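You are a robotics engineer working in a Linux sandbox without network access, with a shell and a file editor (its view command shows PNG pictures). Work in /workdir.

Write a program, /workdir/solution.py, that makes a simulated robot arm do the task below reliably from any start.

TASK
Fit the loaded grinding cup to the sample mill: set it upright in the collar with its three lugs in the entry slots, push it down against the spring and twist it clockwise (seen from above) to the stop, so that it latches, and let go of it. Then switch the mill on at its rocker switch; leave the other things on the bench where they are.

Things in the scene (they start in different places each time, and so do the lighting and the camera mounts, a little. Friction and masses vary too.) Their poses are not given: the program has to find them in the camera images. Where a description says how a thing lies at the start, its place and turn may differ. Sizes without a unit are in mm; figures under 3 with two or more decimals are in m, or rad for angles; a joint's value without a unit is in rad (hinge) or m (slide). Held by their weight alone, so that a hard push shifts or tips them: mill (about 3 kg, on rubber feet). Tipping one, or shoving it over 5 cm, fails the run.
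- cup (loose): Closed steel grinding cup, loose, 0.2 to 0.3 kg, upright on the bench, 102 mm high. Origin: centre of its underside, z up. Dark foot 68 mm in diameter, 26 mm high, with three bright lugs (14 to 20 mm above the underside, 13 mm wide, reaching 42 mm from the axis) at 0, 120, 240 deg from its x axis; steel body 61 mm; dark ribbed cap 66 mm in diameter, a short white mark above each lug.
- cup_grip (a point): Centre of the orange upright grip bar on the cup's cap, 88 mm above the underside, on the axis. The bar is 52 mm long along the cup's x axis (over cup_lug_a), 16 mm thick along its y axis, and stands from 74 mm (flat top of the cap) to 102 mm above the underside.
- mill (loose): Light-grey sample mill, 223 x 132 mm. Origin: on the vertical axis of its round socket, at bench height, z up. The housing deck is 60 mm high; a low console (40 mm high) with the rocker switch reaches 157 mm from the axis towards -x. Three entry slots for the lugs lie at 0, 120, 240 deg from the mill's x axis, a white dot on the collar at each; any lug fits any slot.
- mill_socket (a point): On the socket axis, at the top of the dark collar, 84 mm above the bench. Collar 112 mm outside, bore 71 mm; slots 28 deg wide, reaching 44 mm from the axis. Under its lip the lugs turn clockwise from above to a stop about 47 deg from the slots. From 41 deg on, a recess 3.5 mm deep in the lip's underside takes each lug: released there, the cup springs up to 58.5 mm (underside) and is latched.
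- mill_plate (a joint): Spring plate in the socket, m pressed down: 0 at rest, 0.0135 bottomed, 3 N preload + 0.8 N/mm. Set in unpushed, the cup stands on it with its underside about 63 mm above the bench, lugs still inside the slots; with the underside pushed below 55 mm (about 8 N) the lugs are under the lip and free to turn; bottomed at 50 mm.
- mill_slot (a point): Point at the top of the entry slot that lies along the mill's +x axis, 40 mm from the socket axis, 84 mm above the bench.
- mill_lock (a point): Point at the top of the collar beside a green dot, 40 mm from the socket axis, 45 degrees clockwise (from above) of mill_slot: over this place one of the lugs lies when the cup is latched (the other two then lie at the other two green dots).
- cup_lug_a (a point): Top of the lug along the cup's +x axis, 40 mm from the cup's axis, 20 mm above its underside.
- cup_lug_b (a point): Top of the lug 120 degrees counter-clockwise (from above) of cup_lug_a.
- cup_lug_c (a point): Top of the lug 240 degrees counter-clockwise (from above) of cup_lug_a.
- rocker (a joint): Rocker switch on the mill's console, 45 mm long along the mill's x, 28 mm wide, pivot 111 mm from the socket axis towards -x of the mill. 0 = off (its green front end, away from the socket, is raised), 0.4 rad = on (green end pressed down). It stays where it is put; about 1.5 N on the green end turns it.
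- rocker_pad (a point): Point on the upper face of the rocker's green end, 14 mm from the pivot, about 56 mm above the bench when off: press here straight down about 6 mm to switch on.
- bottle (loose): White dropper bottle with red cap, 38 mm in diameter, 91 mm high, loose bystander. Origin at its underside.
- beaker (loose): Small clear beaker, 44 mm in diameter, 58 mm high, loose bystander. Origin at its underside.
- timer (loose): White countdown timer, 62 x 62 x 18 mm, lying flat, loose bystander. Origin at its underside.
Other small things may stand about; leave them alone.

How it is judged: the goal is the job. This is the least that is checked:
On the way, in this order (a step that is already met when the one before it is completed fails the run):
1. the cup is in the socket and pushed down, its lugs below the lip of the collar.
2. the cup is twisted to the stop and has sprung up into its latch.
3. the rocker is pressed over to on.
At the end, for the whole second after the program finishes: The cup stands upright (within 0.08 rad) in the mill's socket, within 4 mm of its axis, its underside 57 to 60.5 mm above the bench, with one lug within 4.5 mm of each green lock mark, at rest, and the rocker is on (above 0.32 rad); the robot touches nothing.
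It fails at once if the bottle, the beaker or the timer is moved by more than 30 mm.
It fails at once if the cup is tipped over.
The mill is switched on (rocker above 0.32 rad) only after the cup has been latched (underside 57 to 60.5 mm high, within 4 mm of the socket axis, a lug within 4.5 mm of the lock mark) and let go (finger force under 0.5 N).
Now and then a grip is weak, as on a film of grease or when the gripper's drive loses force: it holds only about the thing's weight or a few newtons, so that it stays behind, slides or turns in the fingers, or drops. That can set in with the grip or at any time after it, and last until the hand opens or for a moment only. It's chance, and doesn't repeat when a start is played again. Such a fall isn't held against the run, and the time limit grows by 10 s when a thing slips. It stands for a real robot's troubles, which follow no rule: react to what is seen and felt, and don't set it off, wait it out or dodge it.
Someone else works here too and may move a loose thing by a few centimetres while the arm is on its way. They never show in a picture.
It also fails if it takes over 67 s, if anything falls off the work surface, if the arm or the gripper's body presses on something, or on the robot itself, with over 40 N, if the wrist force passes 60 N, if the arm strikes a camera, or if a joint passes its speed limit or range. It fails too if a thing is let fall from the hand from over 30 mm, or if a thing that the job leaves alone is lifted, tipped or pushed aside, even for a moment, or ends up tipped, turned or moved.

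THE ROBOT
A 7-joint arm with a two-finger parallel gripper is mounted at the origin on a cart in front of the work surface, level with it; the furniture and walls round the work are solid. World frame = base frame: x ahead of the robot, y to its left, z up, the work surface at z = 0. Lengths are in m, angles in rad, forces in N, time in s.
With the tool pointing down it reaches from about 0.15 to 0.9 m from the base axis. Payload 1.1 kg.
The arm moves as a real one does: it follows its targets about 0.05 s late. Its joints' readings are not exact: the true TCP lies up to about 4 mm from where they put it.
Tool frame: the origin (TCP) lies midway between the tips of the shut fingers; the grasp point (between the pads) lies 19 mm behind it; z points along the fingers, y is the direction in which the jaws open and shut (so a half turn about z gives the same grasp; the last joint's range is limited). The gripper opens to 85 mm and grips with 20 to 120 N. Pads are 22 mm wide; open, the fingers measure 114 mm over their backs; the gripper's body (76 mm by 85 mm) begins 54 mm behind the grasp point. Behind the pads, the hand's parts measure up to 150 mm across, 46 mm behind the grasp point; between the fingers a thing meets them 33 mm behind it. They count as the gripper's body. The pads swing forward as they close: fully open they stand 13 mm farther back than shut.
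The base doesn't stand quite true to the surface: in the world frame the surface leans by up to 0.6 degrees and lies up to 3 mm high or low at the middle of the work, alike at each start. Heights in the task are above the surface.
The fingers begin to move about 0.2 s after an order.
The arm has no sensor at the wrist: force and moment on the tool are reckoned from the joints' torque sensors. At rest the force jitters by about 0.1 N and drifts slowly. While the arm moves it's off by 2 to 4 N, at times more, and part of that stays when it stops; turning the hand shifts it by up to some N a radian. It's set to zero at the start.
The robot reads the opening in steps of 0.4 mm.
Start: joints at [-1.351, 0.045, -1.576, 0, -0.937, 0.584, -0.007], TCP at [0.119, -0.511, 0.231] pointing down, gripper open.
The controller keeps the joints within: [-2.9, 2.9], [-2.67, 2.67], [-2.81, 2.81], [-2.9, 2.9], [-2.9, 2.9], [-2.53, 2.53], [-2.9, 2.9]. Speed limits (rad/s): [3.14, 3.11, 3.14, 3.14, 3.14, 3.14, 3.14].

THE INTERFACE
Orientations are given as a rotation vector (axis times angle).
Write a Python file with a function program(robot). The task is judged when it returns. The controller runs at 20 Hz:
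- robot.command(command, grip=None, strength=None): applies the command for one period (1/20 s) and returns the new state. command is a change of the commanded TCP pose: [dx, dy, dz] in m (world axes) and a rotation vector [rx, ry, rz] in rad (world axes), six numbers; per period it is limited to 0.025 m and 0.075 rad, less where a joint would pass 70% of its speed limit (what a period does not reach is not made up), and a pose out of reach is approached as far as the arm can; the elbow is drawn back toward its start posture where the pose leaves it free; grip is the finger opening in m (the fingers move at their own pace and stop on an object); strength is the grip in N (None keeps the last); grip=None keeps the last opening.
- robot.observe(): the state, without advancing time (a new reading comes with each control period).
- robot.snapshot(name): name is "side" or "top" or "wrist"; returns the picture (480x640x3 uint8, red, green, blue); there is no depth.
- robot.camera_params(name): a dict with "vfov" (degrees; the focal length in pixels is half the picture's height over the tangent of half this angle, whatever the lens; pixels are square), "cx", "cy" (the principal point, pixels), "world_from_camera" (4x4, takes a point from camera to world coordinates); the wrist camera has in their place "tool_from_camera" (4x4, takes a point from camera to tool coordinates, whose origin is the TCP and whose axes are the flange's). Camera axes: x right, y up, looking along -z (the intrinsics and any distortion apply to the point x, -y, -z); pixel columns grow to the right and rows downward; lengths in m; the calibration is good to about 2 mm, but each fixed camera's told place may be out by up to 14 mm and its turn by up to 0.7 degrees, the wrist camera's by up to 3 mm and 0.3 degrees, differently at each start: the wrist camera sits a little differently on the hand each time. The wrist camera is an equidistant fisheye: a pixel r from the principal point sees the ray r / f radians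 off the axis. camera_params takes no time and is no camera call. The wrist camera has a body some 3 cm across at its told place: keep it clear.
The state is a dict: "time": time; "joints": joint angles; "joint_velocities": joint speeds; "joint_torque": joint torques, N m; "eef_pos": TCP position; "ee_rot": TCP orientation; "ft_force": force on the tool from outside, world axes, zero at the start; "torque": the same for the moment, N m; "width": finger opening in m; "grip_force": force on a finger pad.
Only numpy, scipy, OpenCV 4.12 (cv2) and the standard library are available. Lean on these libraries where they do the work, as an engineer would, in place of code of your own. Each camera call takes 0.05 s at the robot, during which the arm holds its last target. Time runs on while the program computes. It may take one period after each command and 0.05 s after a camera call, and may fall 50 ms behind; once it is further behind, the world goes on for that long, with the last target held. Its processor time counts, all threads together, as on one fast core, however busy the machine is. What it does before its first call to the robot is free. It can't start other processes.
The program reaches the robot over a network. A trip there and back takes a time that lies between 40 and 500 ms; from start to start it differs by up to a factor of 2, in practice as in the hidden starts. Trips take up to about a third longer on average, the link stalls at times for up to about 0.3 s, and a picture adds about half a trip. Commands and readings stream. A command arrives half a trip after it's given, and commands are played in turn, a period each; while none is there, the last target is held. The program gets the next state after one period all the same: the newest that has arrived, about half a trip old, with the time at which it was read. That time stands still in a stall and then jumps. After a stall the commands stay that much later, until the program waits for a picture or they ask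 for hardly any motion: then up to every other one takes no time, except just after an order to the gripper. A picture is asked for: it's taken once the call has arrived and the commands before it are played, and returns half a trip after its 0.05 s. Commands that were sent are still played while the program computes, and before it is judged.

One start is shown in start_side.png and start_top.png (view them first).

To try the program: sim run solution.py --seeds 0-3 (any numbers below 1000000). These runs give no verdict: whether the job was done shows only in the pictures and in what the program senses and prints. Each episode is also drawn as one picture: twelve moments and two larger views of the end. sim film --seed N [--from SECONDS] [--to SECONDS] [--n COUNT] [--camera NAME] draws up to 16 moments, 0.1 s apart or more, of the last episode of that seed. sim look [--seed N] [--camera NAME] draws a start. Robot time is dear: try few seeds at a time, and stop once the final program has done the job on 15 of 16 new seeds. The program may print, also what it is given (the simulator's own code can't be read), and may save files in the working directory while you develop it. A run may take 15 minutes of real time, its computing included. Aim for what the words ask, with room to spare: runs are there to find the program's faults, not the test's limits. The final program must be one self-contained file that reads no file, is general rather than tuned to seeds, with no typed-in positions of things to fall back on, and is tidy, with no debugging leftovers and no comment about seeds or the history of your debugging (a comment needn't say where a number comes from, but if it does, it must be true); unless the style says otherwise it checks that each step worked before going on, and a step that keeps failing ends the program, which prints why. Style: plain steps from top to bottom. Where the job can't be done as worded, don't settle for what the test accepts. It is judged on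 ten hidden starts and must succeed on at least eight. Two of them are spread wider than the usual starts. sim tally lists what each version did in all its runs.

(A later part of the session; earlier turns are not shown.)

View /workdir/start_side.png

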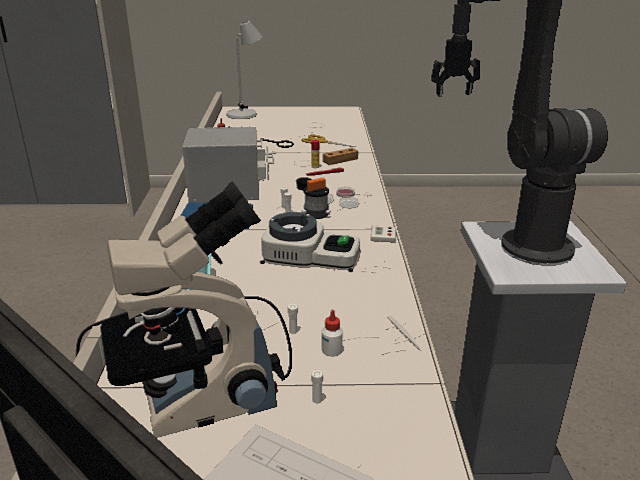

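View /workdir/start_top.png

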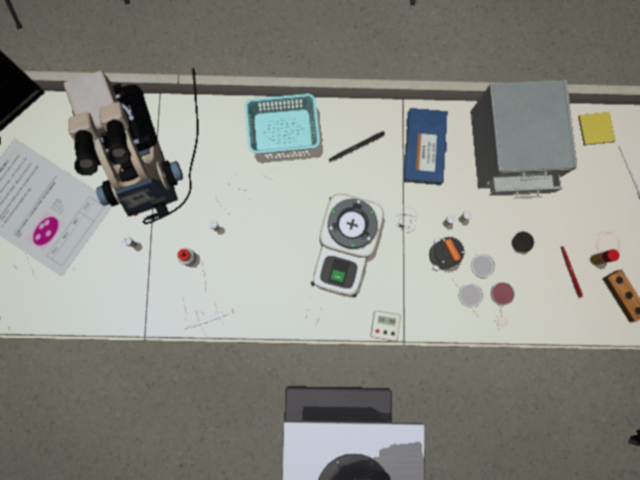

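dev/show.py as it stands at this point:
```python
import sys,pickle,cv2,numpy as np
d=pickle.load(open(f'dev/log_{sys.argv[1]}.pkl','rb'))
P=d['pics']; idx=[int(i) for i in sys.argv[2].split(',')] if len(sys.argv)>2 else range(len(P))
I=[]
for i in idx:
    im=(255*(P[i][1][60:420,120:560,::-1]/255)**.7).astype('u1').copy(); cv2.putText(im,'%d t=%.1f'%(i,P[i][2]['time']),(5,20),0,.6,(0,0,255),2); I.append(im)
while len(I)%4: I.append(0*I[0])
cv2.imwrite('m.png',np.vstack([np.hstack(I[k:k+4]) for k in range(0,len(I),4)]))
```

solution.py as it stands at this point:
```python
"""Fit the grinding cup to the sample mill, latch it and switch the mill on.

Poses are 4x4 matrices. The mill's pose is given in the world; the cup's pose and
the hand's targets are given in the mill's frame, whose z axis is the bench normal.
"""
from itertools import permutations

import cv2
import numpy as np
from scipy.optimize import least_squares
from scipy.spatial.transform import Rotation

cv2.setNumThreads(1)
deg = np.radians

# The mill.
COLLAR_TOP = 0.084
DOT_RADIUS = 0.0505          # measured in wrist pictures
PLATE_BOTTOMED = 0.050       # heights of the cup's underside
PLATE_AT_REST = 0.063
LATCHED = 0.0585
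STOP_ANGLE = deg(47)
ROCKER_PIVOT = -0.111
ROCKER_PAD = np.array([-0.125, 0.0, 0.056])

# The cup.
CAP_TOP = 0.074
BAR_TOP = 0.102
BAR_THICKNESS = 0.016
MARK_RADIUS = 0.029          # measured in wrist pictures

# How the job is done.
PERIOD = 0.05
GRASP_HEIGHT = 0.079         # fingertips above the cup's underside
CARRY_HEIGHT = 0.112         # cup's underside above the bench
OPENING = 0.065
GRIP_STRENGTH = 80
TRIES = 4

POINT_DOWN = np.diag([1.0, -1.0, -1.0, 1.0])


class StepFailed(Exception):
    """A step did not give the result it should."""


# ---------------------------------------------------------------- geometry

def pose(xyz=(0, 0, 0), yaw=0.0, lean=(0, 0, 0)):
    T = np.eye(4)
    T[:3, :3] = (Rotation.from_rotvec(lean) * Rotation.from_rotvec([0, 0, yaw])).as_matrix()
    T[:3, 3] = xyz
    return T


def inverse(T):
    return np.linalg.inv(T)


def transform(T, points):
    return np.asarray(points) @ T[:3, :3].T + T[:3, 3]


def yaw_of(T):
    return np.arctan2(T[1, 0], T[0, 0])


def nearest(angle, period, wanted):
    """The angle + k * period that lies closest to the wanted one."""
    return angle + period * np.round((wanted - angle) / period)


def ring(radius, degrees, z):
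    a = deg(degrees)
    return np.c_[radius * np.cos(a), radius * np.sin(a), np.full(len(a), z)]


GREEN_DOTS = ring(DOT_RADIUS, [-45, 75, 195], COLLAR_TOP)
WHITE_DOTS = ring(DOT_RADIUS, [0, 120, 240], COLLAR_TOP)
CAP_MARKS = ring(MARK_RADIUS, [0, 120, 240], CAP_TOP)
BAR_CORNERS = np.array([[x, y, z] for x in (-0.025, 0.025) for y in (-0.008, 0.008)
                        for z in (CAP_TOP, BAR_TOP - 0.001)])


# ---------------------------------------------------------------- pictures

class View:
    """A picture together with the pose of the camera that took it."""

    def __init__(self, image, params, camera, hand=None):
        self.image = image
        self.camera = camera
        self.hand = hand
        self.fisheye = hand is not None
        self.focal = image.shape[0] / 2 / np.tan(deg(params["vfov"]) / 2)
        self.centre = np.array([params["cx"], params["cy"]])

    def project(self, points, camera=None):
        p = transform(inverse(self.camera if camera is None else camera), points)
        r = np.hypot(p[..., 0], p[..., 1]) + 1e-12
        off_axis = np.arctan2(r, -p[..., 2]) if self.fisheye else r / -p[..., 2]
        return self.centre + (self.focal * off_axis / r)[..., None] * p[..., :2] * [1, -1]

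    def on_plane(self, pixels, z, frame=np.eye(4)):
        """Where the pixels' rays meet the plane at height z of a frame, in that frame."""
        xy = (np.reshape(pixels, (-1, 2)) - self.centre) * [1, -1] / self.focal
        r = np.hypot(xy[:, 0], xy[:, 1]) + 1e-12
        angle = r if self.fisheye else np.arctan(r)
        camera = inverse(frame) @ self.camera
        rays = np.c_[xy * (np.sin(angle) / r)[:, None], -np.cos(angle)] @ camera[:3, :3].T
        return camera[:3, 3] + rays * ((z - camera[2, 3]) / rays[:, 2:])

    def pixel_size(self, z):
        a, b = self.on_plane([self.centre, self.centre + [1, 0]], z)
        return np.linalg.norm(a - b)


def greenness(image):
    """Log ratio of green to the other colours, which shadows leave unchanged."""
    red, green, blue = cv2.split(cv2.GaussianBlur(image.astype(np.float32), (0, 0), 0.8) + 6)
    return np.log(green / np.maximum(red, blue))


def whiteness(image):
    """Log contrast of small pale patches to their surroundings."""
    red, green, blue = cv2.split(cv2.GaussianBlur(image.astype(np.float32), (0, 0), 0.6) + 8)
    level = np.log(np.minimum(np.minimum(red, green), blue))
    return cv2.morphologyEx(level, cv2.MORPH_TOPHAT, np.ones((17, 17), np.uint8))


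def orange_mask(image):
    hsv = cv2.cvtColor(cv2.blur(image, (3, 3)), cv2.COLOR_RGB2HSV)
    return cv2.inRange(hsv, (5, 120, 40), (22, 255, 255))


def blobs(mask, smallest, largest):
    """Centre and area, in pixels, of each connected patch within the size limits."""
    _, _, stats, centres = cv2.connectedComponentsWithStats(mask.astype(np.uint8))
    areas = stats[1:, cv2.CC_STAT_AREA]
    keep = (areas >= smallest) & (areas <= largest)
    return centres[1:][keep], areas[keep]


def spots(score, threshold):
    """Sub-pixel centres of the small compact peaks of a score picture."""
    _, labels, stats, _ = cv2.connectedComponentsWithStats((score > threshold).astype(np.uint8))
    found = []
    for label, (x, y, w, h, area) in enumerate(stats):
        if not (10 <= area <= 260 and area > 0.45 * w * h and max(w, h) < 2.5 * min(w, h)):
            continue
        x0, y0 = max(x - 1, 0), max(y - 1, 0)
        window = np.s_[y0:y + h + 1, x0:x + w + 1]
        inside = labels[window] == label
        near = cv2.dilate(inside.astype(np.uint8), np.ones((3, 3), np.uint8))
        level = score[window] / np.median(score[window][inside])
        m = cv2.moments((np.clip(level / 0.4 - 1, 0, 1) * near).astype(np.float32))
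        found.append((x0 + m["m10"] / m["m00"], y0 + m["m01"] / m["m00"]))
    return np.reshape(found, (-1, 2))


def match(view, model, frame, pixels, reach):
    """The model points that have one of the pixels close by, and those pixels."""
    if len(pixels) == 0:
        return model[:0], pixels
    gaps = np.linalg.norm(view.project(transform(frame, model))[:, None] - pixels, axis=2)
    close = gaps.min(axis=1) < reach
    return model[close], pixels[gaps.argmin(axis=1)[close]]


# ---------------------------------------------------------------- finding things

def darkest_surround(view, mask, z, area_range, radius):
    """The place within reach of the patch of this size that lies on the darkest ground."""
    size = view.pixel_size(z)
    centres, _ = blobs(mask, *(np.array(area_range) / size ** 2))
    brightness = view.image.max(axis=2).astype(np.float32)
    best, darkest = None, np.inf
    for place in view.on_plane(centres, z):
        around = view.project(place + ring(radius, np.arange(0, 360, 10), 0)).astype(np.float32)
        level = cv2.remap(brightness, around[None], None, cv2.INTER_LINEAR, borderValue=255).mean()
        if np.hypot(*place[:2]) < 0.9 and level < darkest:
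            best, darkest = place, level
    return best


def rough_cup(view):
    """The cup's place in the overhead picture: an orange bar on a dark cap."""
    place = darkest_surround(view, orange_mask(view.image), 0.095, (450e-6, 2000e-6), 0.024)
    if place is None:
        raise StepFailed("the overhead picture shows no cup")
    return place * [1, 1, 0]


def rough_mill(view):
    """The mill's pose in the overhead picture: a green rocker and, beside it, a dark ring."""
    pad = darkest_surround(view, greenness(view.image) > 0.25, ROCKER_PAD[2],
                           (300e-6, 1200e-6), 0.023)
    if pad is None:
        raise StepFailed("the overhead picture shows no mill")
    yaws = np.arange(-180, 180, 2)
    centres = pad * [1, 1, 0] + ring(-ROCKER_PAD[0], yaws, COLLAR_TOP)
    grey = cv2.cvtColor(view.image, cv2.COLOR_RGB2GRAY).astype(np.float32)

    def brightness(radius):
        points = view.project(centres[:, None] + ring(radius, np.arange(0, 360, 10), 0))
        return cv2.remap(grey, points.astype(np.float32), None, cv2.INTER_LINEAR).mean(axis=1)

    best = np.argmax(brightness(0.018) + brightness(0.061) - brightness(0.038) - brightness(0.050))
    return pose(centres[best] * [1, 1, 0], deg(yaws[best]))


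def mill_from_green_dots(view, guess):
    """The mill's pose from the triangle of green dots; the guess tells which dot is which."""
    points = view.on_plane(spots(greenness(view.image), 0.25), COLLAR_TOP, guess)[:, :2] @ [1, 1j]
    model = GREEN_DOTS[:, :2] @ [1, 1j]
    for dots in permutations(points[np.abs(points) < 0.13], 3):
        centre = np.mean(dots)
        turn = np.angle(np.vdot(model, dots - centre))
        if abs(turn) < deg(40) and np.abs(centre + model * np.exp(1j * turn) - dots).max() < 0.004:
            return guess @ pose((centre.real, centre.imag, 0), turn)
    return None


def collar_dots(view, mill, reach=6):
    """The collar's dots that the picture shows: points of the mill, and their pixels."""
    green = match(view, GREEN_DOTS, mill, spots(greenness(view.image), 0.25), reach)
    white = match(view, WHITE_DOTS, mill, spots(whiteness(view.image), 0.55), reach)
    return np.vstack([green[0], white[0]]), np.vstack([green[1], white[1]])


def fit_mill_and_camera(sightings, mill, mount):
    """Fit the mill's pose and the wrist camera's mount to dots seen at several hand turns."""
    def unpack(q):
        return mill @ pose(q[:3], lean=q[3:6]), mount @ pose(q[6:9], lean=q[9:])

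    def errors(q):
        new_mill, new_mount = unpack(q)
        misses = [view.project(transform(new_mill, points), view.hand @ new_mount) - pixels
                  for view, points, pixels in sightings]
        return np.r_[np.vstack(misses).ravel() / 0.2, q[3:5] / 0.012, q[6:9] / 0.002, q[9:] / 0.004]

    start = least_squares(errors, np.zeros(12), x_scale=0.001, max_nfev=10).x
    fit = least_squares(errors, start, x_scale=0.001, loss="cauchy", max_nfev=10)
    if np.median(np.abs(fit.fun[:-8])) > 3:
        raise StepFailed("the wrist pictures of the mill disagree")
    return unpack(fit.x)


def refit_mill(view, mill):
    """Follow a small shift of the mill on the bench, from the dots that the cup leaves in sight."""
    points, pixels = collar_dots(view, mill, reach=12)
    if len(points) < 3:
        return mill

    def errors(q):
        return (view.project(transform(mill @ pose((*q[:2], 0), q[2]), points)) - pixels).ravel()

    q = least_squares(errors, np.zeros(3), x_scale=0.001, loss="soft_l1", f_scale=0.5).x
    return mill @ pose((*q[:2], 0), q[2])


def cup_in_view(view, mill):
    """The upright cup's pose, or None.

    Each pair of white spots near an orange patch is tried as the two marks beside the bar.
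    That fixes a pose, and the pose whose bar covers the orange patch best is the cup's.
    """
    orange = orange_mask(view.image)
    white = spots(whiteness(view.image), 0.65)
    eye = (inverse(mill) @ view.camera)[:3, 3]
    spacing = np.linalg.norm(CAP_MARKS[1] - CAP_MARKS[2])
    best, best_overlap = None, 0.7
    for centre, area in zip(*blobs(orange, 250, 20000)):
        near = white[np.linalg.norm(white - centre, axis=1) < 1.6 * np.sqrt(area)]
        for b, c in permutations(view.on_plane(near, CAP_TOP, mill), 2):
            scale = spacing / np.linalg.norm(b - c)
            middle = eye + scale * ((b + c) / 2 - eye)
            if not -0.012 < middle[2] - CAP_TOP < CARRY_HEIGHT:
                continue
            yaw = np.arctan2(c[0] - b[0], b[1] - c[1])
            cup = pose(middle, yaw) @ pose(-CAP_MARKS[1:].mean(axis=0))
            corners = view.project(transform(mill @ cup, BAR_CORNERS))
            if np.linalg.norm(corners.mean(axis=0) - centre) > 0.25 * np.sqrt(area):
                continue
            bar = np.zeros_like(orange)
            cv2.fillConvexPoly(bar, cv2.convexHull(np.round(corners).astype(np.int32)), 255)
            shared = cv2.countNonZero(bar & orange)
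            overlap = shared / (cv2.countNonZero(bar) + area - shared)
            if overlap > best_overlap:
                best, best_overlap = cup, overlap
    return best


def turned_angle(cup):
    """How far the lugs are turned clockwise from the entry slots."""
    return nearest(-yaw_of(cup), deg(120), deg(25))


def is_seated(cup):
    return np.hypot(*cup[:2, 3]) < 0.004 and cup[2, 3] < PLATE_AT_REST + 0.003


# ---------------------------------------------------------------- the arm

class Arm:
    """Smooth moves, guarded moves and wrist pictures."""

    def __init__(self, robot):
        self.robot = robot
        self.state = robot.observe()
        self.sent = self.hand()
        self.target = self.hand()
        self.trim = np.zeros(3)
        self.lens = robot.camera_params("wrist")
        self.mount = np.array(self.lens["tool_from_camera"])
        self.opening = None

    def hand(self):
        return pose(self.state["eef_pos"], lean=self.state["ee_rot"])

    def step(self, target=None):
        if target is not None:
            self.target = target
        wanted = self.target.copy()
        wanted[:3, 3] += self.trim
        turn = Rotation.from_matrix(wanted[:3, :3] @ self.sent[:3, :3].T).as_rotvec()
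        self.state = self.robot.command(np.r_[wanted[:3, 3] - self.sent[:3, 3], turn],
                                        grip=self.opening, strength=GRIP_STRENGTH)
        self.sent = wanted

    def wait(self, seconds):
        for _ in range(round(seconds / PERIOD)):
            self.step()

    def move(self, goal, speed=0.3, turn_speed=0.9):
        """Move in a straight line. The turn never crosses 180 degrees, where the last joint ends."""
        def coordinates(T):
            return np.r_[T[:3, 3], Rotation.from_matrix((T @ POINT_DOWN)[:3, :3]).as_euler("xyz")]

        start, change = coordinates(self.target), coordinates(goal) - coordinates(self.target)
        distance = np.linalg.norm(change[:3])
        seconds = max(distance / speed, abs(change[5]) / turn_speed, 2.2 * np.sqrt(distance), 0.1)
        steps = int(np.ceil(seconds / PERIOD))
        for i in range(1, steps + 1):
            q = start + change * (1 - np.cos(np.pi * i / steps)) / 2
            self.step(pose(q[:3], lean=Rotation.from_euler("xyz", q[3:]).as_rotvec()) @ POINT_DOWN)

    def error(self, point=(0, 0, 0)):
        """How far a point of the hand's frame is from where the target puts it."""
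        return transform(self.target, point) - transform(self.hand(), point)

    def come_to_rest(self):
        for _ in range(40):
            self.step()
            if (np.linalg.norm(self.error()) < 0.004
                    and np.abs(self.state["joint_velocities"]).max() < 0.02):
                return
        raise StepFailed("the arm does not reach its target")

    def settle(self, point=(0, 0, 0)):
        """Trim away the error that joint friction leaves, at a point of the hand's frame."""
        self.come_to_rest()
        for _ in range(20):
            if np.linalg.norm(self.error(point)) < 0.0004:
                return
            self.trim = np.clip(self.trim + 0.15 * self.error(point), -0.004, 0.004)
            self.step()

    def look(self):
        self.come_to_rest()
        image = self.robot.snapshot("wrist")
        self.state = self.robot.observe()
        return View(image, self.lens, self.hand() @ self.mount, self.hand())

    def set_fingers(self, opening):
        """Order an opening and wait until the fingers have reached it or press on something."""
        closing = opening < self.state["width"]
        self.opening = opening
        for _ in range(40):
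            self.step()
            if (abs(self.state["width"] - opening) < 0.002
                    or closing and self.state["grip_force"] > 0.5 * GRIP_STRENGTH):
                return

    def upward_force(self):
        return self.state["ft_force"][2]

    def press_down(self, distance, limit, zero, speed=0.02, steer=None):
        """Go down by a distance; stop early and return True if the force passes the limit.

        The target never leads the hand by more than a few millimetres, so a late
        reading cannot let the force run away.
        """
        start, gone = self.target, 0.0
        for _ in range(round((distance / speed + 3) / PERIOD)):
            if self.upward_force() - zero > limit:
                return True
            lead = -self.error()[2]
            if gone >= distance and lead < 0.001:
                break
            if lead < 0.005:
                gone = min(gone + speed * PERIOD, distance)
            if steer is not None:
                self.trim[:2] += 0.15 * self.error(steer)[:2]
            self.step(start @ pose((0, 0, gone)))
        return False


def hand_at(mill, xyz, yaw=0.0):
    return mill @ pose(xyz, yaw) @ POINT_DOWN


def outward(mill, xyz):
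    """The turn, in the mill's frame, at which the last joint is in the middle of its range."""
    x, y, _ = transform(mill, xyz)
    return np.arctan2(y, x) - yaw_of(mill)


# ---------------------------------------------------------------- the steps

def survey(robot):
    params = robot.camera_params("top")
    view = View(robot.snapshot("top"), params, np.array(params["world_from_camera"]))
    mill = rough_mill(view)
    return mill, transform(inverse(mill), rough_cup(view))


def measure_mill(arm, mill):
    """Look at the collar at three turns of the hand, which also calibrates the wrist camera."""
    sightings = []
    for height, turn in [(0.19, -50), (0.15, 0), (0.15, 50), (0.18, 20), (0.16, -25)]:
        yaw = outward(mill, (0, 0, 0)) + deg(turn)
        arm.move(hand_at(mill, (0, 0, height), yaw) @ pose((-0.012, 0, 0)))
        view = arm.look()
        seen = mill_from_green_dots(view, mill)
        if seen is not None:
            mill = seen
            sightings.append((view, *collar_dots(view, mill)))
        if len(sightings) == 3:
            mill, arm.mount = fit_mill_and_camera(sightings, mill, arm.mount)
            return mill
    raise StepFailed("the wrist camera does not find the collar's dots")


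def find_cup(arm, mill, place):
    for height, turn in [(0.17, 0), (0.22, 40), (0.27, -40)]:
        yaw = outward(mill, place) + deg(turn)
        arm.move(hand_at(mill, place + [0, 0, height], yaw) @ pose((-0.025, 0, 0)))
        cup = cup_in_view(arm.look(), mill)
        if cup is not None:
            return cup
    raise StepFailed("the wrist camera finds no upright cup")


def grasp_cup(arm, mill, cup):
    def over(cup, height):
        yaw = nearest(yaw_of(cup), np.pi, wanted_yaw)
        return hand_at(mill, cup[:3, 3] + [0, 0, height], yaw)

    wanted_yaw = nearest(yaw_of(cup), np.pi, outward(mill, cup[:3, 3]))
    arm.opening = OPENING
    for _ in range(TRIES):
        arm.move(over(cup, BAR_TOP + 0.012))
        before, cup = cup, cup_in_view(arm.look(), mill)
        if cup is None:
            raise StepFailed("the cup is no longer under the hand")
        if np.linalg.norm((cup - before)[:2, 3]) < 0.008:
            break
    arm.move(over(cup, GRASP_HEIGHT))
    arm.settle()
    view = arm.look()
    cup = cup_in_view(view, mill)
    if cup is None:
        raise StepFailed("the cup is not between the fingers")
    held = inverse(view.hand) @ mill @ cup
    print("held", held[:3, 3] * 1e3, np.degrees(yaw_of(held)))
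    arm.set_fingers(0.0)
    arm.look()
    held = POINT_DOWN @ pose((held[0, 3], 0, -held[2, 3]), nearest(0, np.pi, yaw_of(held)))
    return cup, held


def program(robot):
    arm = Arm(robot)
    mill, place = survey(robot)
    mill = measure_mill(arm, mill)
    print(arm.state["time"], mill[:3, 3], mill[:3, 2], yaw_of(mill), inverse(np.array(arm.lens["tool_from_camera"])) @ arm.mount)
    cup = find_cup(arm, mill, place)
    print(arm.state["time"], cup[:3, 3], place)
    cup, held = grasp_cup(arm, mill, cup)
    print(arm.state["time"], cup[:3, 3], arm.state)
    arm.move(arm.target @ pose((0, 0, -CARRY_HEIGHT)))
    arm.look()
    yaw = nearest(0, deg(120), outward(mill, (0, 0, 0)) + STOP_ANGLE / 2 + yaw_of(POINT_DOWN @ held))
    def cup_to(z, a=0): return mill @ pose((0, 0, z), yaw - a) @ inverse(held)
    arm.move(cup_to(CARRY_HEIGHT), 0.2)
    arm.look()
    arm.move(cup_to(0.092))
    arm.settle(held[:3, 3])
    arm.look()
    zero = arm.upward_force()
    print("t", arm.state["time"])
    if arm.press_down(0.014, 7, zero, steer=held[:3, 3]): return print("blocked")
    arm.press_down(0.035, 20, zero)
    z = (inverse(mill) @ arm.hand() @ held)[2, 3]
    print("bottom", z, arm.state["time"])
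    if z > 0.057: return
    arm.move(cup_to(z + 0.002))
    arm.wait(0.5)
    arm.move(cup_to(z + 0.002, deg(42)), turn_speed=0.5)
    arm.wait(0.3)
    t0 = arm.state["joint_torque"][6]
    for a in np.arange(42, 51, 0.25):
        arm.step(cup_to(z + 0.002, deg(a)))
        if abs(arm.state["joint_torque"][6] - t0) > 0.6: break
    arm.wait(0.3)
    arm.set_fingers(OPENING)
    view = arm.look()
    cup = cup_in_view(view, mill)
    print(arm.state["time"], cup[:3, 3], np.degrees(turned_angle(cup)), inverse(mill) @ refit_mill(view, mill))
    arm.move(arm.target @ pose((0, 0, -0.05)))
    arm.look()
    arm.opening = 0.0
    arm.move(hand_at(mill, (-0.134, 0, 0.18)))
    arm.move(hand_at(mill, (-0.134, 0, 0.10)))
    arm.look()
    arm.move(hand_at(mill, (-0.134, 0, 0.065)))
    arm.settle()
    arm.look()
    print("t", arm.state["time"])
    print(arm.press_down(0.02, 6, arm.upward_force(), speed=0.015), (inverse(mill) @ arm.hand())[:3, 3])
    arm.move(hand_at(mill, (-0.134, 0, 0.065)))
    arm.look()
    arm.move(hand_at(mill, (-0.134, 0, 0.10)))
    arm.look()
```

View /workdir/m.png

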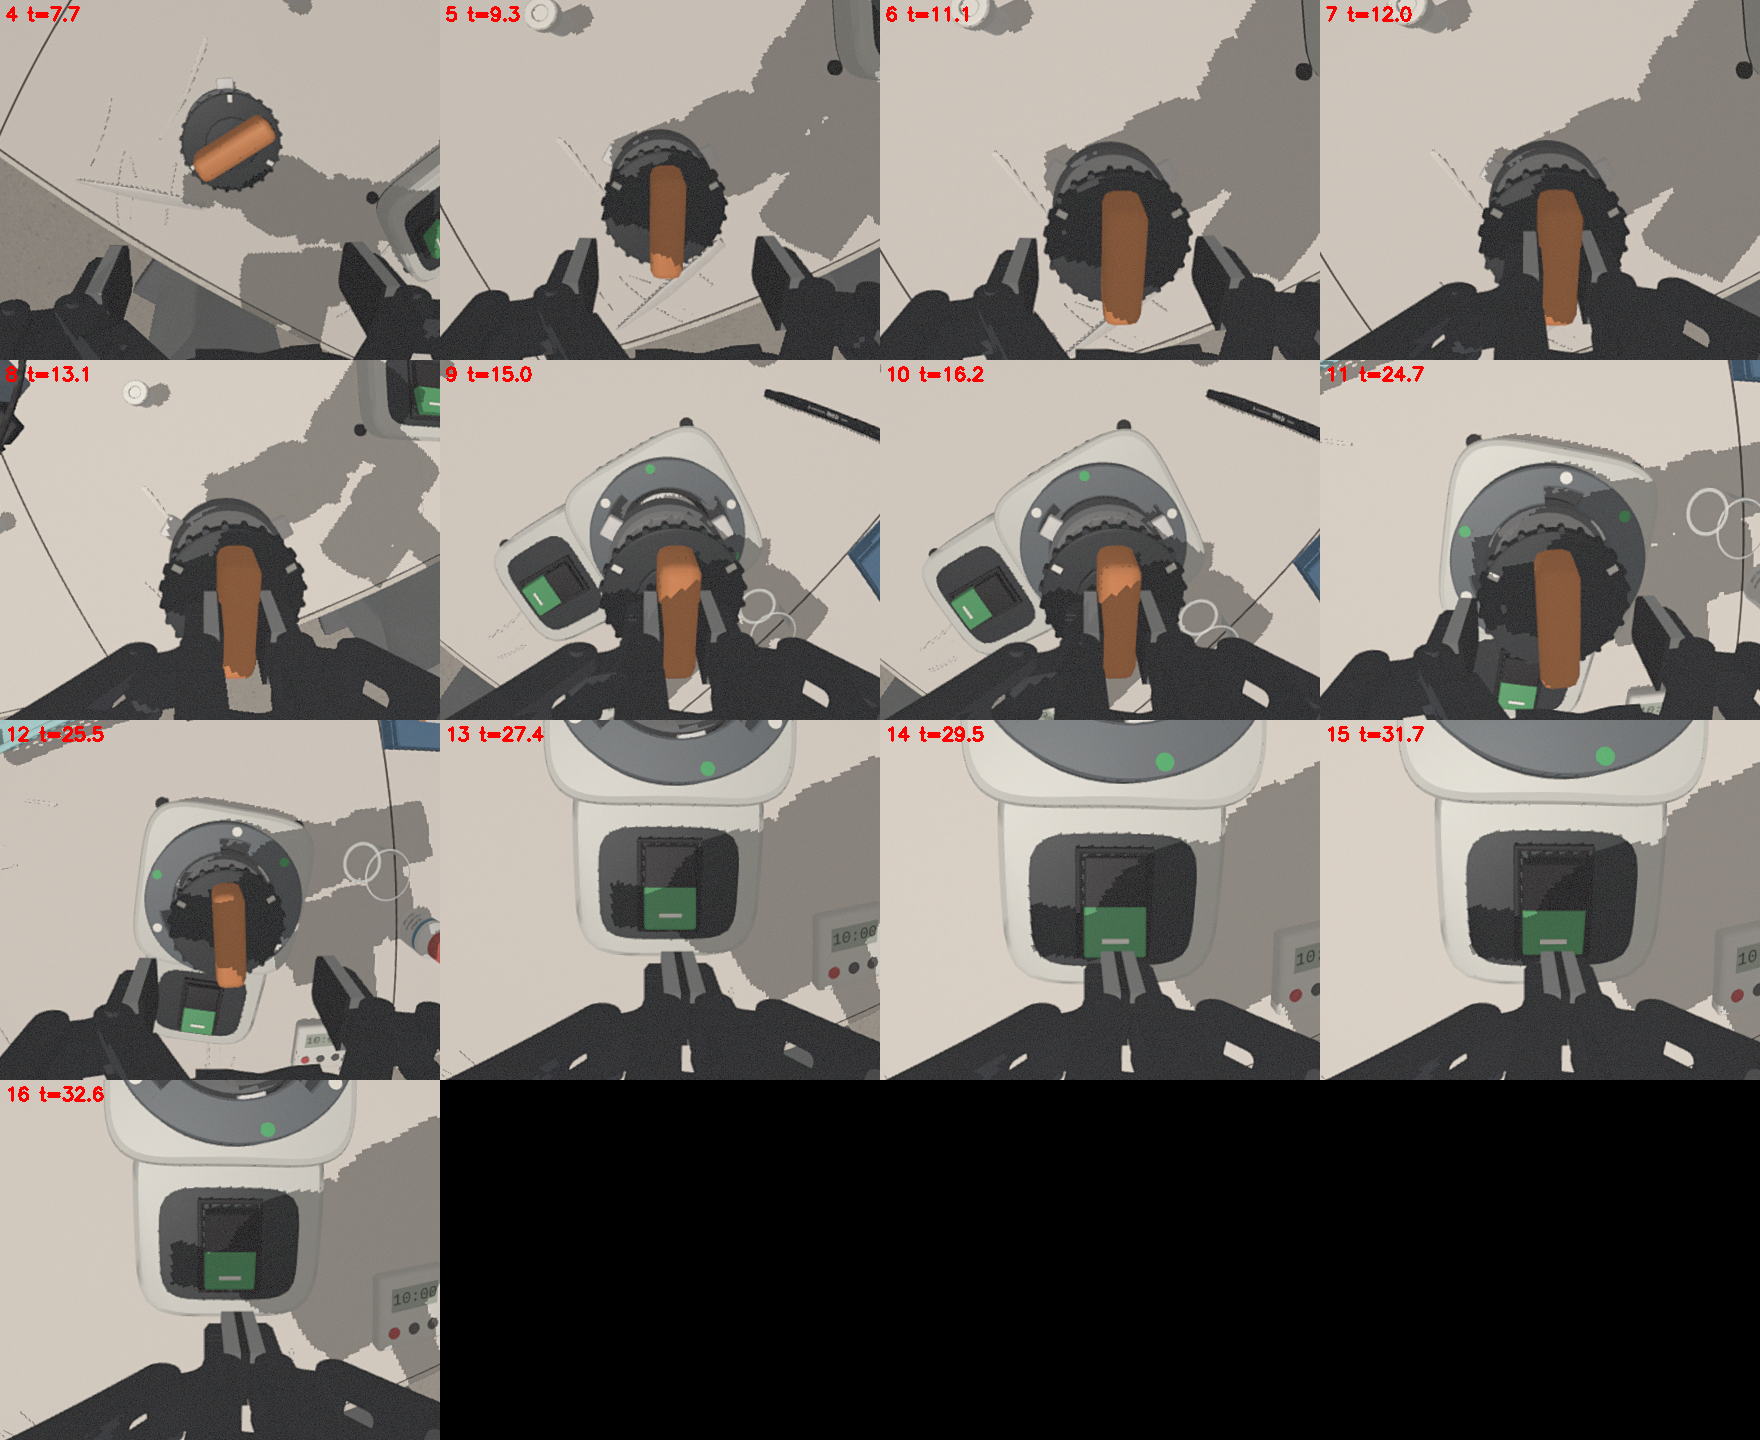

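```bash
cd /workdir; python3 dev/show.py 26097
```

View /workdir/m.png

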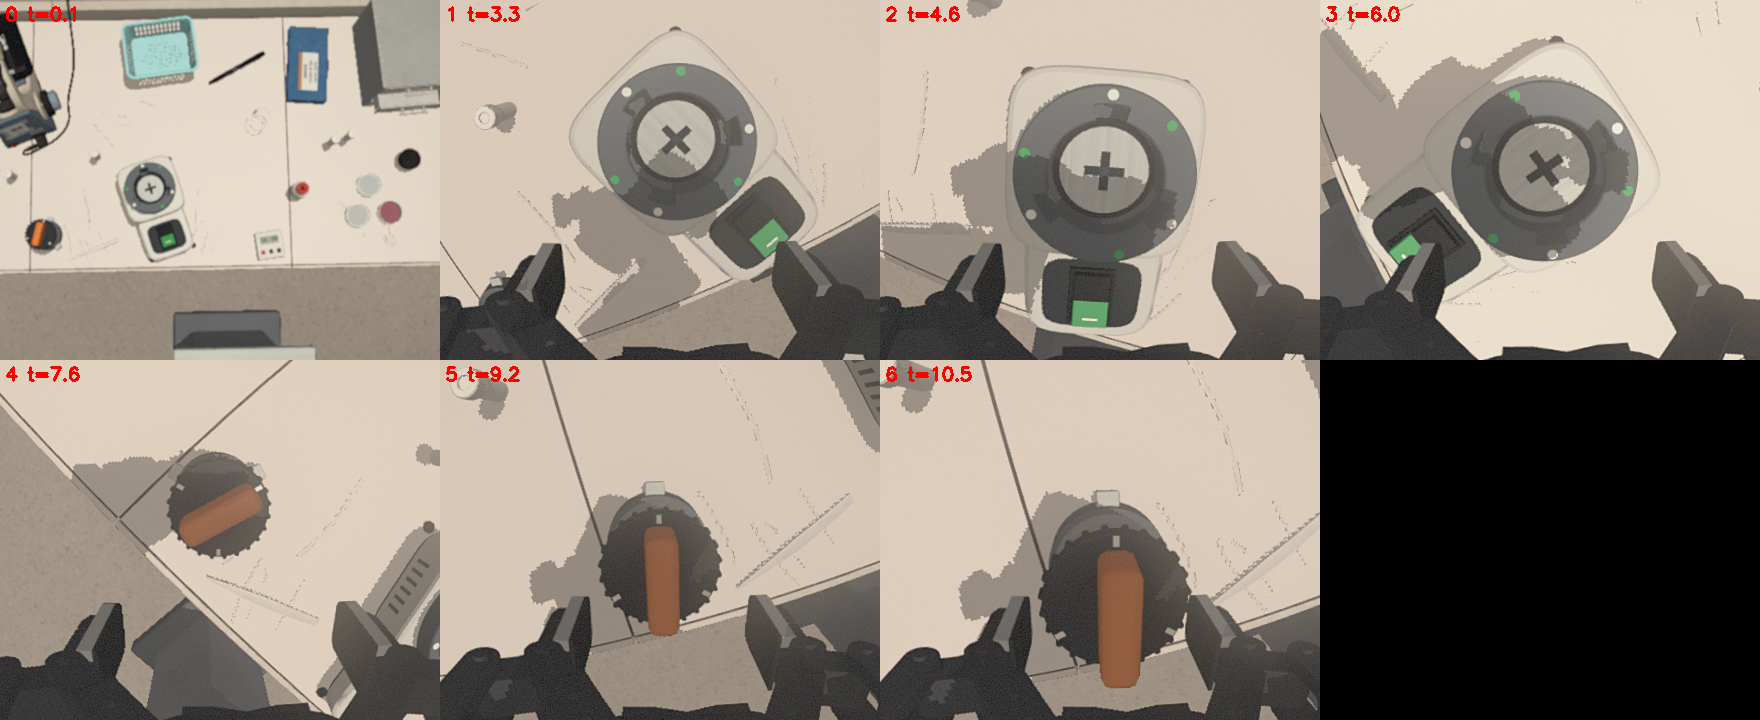

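```bash
cd /workdir; cat > dev/t2.py <<'E'
import sys,pickle,time;sys.path.insert(0,'.')
from solution import *
rows=[]
for tag,i in (('26097',6),('26097',4),('26289',9)):
    im=pickle.load(open(f'dev/log_{tag}.pkl','rb'))['pics'][i][1]
    w=whiteness(im); s=np.s_[170:380,250:460]; a=cv2.resize(im[s][...,::-1],None,fx=3,fy=3,interpolation=0)
    b=cv2.resize(np.clip(w[s]*150,0,255).astype('u1'),None,fx=3,fy=3,interpolation=0);b=np.dstack([b]*3)
    for p in spots(w,.65): cv2.circle(b,tuple(((p-[250,170])*3+1).astype(int)),3,(0,0,255),-1)
    rows.append(np.vstack([(255*(a/255)**.7).astype('u1'),b]))
cv2.imwrite('m.png',np.hstack(rows))
E
python3 dev/t2.py
```

View /workdir/m.png

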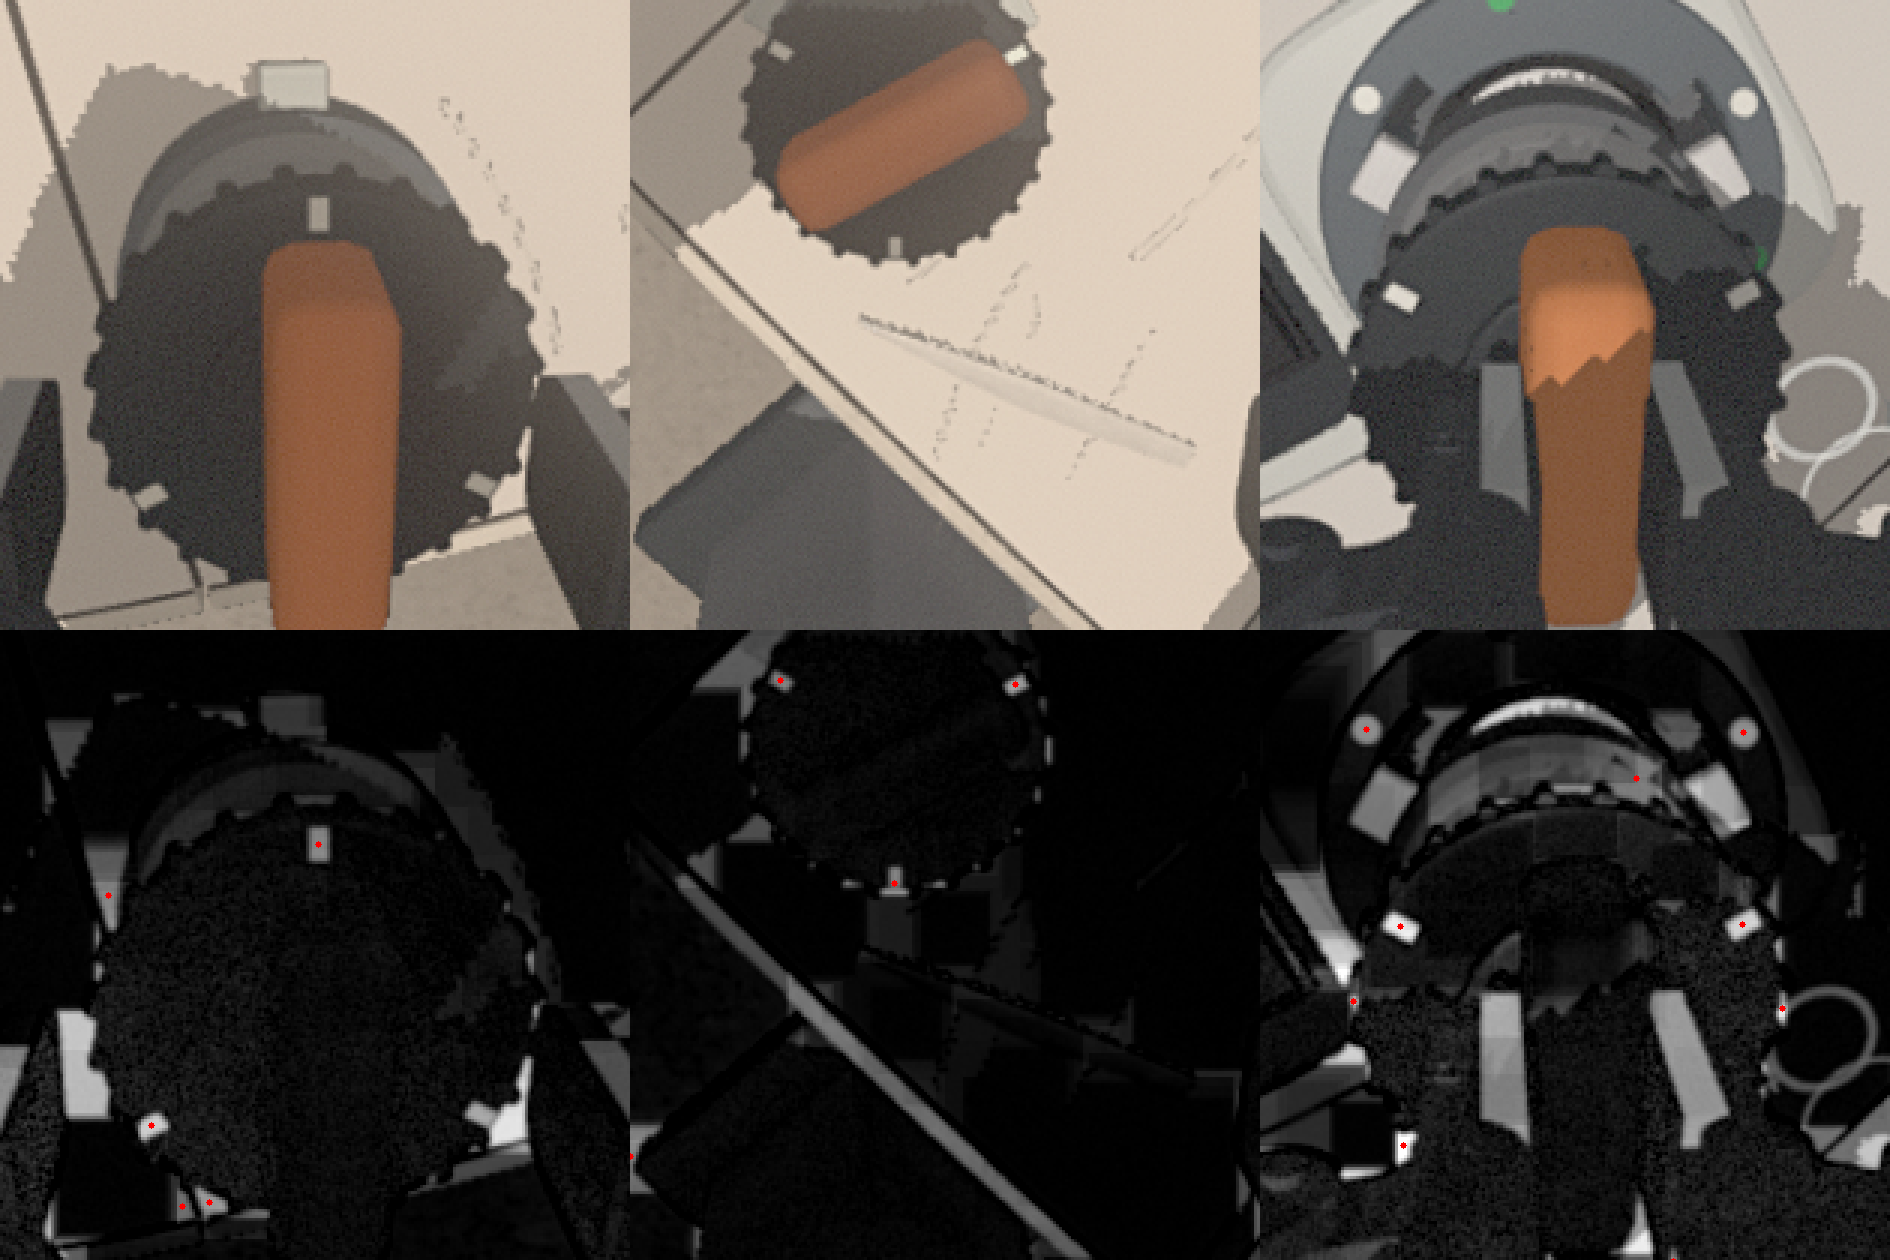

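```bash
cd /workdir; python3 - <<'E'
s=open('solution.py').read()
a=s.index('def fit_mill_and_camera'); b=s.index('def refit_mill')
s=s[:a]+'''def fit_mill_and_camera(sightings, mill, mount):
    """Fit the mill's pose and the wrist camera's mount to dots seen at several hand turns."""
    def unpack(q):
        return mill @ pose(q[:3], lean=q[3:6]), mount @ pose(q[6:9], lean=q[9:])

    def misses(q):
        new_mill, new_mount = unpack(q)
        return np.vstack([view.project(transform(new_mill, points), view.hand @ new_mount) - pixels
                          for view, points, pixels in sightings])

    def errors(q, weights):
        return np.r_[(misses(q) * weights).ravel() / 0.2,
                     q[3:5] / 0.012, q[6:9] / 0.0015, q[9:] / 0.003]

    q, weights = np.zeros(12), 1.0
    for _ in range(3):
        q = least_squares(errors, q, args=(weights,), method="lm", x_scale=0.001, xtol=1e-3).x
        sizes = np.linalg.norm(misses(q), axis=1, keepdims=True)
        weights = 1 / (1 + (sizes / 0.5) ** 2)
    if np.median(sizes) > 0.8:
        raise StepFailed("the wrist pictures of the mill disagree")
    return unpack(q)


'''+s[b:]
a=s.index('def cup_in_view'); b=s.index('def turned_angle')
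s=s[:a]+'''def bar_outlines(view):
    """Sub-pixel convex outline of each orange patch that lies wholly in the picture."""
    _, labels, stats, _ = cv2.connectedComponentsWithStats(orange_mask(view.image))
    rows, columns = labels.shape
    for label, (x, y, w, h, area) in enumerate(stats):
        if area < 400 or min(x, y, columns - x - w, rows - y - h) < 4:
            continue
        window = np.s_[y - 4:y + h + 4, x - 4:x + w + 4]
        inside = labels[window] == label
        patch = cv2.GaussianBlur(view.image[window].astype(np.float32), (0, 0), 0.7)
        redness = patch[..., 0] - patch[..., 1]
        redness *= cv2.dilate(inside.astype(np.uint8), np.ones((5, 5), np.uint8))
        fine = cv2.resize(redness, None, fx=4, fy=4) > 0.55 * np.median(redness[inside])
        hull = cv2.convexHull(cv2.findNonZero(fine.astype(np.uint8)))[:, 0]
        yield (hull + 0.5) / 4 - 0.5 + [x - 4, y - 4]


def outline_misses(view, cup, outline):
    """By how many pixels the bar of a cup at this world pose passes the outline, all round."""
    model = view.project(transform(cup, BAR_SHAPE))
    return (model @ DIRECTIONS).max(axis=0) - (outline @ DIRECTIONS).max(axis=0)


def mark_contrast(view, cup):
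    """How much the two marks beside the bar stand out from the cap, for a cup at this world pose."""
    level = np.log(view.image.min(axis=2).astype(np.float32) + 8)
    contrast = 0.0
    for angle in (120, 240):
        arc = ring(MARK_RADIUS, angle + np.arange(-16, 17, 2), CAP_TOP)
        pixels = view.project(transform(cup, arc)).astype(np.float32)
        along = cv2.remap(level, pixels[None], None, cv2.INTER_LINEAR)[0]
        contrast += along[5:-5].max() - max(along[:3].mean(), along[-3:].mean())
    return contrast


def cup_in_view(view, mill, height=0.0):
    """The upright cup's pose, or None. The bar's outline gives it but for a half turn,
    which the marks on the cap settle. The height is only a first guess."""
    for outline in bar_outlines(view):
        flat = view.on_plane(outline, height + 0.09, mill)[:, :2].astype(np.float32)
        centre, (length, width), angle = cv2.minAreaRect(flat)
        if not 0.03 < max(length, width) < 0.13:
            continue
        start = [*centre, height, deg(angle if length > width else angle + 90)]
        fit = least_squares(lambda q: outline_misses(view, mill @ pose(q[:3], q[3]), outline),
                            start, x_scale=[1, 1, 3, 30], loss="soft_l1", xtol=1e-4, max_nfev=25)
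        if np.sqrt(np.mean(fit.fun ** 2)) > 1.5 or not -0.015 < fit.x[2] < 0.1:
            continue
        cups = [pose(fit.x[:3], fit.x[3] + turn) for turn in (0, np.pi)]
        contrasts = [mark_contrast(view, mill @ cup) for cup in cups]
        if max(contrasts) > 0.7 and abs(contrasts[0] - contrasts[1]) > 0.5:
            return cups[np.argmax(contrasts)]
    return None


'''+s[b:]
a=s.index('GREEN_DOTS = '); b=s.index('# ---------------------------------------------------------------- pictures')
s=s[:a]+'''def bar_shape(corner=0.004, edge=0.002, half_length=0.026, half_thickness=BAR_THICKNESS / 2):
    """Points on the grip bar, whose upright corners and top edges are rounded."""
    levels = [(corner, CAP_TOP)] + [(corner - edge * (1 - np.cos(a)), BAR_TOP - edge * (1 - np.sin(a)))
                                    for a in deg([0, 30, 60, 90])]
    quarter = np.vstack([ring(radius, [0, 22.5, 45, 67.5, 90], z) for radius, z in levels])
    quarter += [half_length - corner, half_thickness - corner, 0]
    return np.vstack([quarter * [x, y, 1] for x in (1, -1) for y in (1, -1)])


GREEN_DOTS = ring(DOT_RADIUS, [-45, 75, 195], COLLAR_TOP)
WHITE_DOTS = ring(DOT_RADIUS, [0, 120, 240], COLLAR_TOP)
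BAR_SHAPE = bar_shape()
DIRECTIONS = ring(1, np.arange(0, 360, 7.5), 0)[:, :2].T


'''+s[b:]
open('solution.py','w').write(s)
E
cat > dev/t3.py <<'E'
import sys,pickle,time;sys.path.insert(0,'.')
import solution as S
from solution import *
np.set_printoptions(precision=2,suppress=True,linewidth=150)
def load(tag):
    d=pickle.load(open(f'dev/log_{tag}.pkl','rb'));L=d['cams']['wrist'];C=L['tool_from_camera']
    tv=View(d['pics'][0][1],d['cams']['top'],d['cams']['top']['world_from_camera']);mill=rough_mill(tv)
    def V(i,C): _,im,s=d['pics'][i];H=pose(s['eef_pos'],lean=s['ee_rot']);return View(im,L,H@C,H)
    Sg=[]
    for i in (1,2,3):
        v=V(i,C);mill=mill_from_green_dots(v,mill);Sg.append((v,*collar_dots(v,mill)))
    t=time.time();m,C2=fit_mill_and_camera(Sg,mill,C);D=inverse(C)@C2
    print(tag,'%.2fs'%(time.time()-t),m[:3,3]*1e3,m[:3,2]*1e3,'cam',D[:3,3]*1e3,Rotation.from_matrix(D[:3,:3]).as_rotvec()*1e3)
    return m,[None]+[V(i,C2) for i in range(1,len(d['pics']))]
if __name__=='__main__':
  obs=[]
  for tag,gs in (('26289',[(4,5,6),(11,12)]),('26097',[(4,5,6)])):
    m,Vs=load(tag)
    for g in gs:
        o=[]
        for i in g:
            t=time.time();c=cup_in_view(Vs[i],m)
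            if c is None: print(i,None);continue
            ol=min(bar_outlines(Vs[i]),key=lambda o:np.abs(outline_misses(Vs[i],m@c,o)).mean());o.append((Vs[i],ol))
            print(i,c[:3,3]*1e3,np.degrees(yaw_of(c)).round(2),outline_misses(Vs[i],m@c,ol).std().round(2),mark_contrast(Vs[i],m@c),mark_contrast(Vs[i],m@c@pose(yaw=np.pi)),time.time()-t)
        obs.append((m,np.r_[c[:3,3],yaw_of(c)],o))
  def res(q):
    S.BAR_SHAPE=bar_shape(*q[:4])
    return np.concatenate([outline_misses(v,m@pose(q[4+4*k:7+4*k],q[7+4*k]),ol) for k,(m,_,o) in enumerate(obs) for v,ol in o])
  r=least_squares(res,np.concatenate([[.004,.002,.026,.008]]+[o[1] for o in obs]),x_scale=.001);print(r.x.reshape(-1,4)*1e3,r.fun.reshape(-1,48).std(1))
E
python3 dev/t3.py
```

```text
26289 0.05s [616.17  63.18   0.95] [ -7.28  -0.52 999.97] cam [-2.2   2.12  0.7 ] [-2.16 -3.18 -0.16]
4 [-225.17  181.93  -12.42] 175.99 0.74 2.5083592 0.050582886 0.11809825897216797
5 [-225.92  185.77   -7.29] 176.07 0.26 2.098668 -0.12085438 0.08043122291564941
6 [-227.61  184.53   -7.7 ] 175.9 0.43 2.5341072 0.04840207 0.08205342292785645
11 [-1.96  0.1  53.54] -167.91 0.39 2.5496123 0.31887484 0.0859990119934082
12 [-2.01 -0.   52.21] -167.88 0.22 2.3211396 0.07212448 0.0753321647644043
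26097 0.04s [507.93 205.54  -0.83] [-10.74   4.99 999.93] cam [0.35 1.54 0.39] [-1.02 -2.65 -2.48]
4 [-20.43 256.91  -8.3 ] -31.92 0.51 1.6101637 0.06732035 0.05911421775817871
5 [-21.05 260.95  -7.78] -31.63 0.24 2.0204968 0.014167786 0.06463503837585449
6 [-21.47 260.28  -6.05] -31.83 0.39 2.293446 0.18814325 0.07196474075317383
[[    4.49     3.31    25.23     7.63]
 [ -224.03   185.19    -0.85  3070.79]
 [    0.79     1.06    59.63 -2931.05]
 [  -18.3    258.93     0.96  -555.43]] [1.37 1.38 0.46 0.45 0.39 1.26 0.82 0.36]
```

```bash
cd /workdir; python3 - <<'E'
s=open('solution.py').read()
a=s.index('def mark_contrast'); b=s.index('def turned_angle')
s=s[:a]+'''def cap_marks(view, cup):
    """The white marks found where a cup at this world pose has them: its points, and their pixels."""
    cell = 0.0002
    along, across = np.meshgrid(np.arange(-26, 27) * cell, np.arange(-24, 25) * cell)
    template = np.pad(np.ones((15, 25), np.float32), ((7, 7), (7, 3)))
    template = cv2.GaussianBlur(template, (0, 0), 1.2)
    pale = view.image.min(axis=2).astype(np.float32)
    points, pixels = [], []
    for angle in deg([0, 120, 240]):
        mark = pose(yaw=angle) @ pose((MARK_RADIUS, 0, CAP_TOP))
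        grid = view.project(transform(cup @ mark, np.dstack([along, across, 0 * along])))
        patch = cv2.remap(pale, grid.astype(np.float32), None, cv2.INTER_LINEAR)
        scores = cv2.matchTemplate(patch, template, cv2.TM_CCOEFF_NORMED)
        _, best, _, (column, row) = cv2.minMaxLoc(scores)
        centre = row + 14, column + 19
        if best > 0.75 and patch[centre] > 1.6 * np.percentile(patch, 25) + 10:
            points.append(mark[:3, 3])
            pixels.append(grid[centre])
    return np.reshape(points, (-1, 3)), np.reshape(pixels, (-1, 2))


def cup_in_view(view, frame, height=0.0):
    """The pose of the cup standing upright in a frame, or None. The height is a first guess.

    The bar's outline gives the pose but for a half turn. The marks settle that and refine it.
    """
    def errors(q, outline, points=None, pixels=None):
        cup = frame @ pose(q[:3], q[3])
        misses = outline_misses(view, cup, outline)
        if points is None:
            return misses
        return np.r_[misses / 3, (view.project(transform(cup, points)) - pixels).ravel() / 0.2]

    def fit(start, *args):
        return least_squares(errors, start, args=args, x_scale=[1, 1, 3, 30], loss="soft_l1",
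                             xtol=1e-4, ftol=1e-3, max_nfev=20).x

    for outline in bar_outlines(view):
        flat = view.on_plane(outline, height + 0.09, frame)[:, :2].astype(np.float32)
        centre, (length, width), angle = cv2.minAreaRect(flat)
        if not 0.03 < max(length, width) < 0.13:
            continue
        q = fit([*centre, height, deg(angle if length > width else angle + 90)], outline)
        if np.abs(errors(q, outline)).mean() > 1.5:
            continue
        marks = [cap_marks(view, frame @ pose(q[:3], q[3] + turn)) for turn in (0, np.pi)]
        counts = [len(points) for points, _ in marks]
        if counts[0] != counts[1]:
            end = np.argmax(counts)
            q = fit(q + [0, 0, 0, end * np.pi], outline, *marks[end])
            return pose(q[:3], q[3])
    return None


'''+s[b:]
s=s.replace("corner=0.004, edge=0.002, half_length=0.026, half_thickness=BAR_THICKNESS / 2","corner=0.0045, edge=0.0035, half_length=0.0255, half_thickness=0.0077")
open('solution.py','w').write(s)
s=open('dev/t3.py').read()
s=s.replace(",mark_contrast(Vs[i],m@c),mark_contrast(Vs[i],m@c@pose(yaw=np.pi)),",",len(cap_marks(Vs[i],m@c)[0]),len(cap_marks(Vs[i],m@c@pose(yaw=np.pi))[0]),")
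s=s.replace("o.append((Vs[i],ol))","o.append((Vs[i],ol));each.append((Vs[i],m@c,ol))").replace("obs=[]","obs=[];each=[]")
s=s[:s.index('  def res(q)')]+'''
  def res(q):
    S.BAR_SHAPE=bar_shape(*q[:4]);S.BAR_SHAPE[:,2]+=q[4]*(S.BAR_SHAPE[:,2]>.08)
    return np.concatenate([outline_misses(v,c,ol) for v,c,ol in each])
  r=least_squares(res,[.004,.002,.026,.008,0],x_scale=.001);print(r.x*1e3,r.fun.reshape(-1,48).std(1))
'''
open('dev/t3.py','w').write(s)
E
python3 dev/t3.py
```

```text
26289 0.04s [616.17  63.18   0.95] [ -7.28  -0.52 999.97] cam [-2.2   2.12  0.7 ] [-2.16 -3.18 -0.16]
4 [-224.32  184.39   -0.98] 176.51 0.6 2 0 0.12083029747009277
5 [-223.09  186.01   -0.31] 176.43 0.39 2 0 0.11121273040771484
6 [-224.21  184.98   -1.3 ] 176.43 0.64 2 0 0.10231733322143555
11 [ 1.22  1.22 59.97] -167.6 0.56 2 0 0.11695694923400879
12 [ 0.75  0.95 59.76] -167.5 0.37 2 0 0.09649801254272461
26097 0.04s [507.93 205.54  -0.83] [-10.74   4.99 999.93] cam [0.35 1.54 0.39] [-1.02 -2.65 -2.48]
4 [-18.91 258.08   0.55] -31.67 0.38 3 0 0.09901070594787598
5 [-17.88 259.36   0.83] -31.64 0.45 3 0 0.12418508529663086
6 [-18.3  259.1    0.21] -31.76 0.55 3 0 0.14934396743774414
[ 4.49  2.26 25.14  7.61 -0.47] [0.65 0.28 0.53 0.47 0.27 0.46 0.27 0.37]
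```

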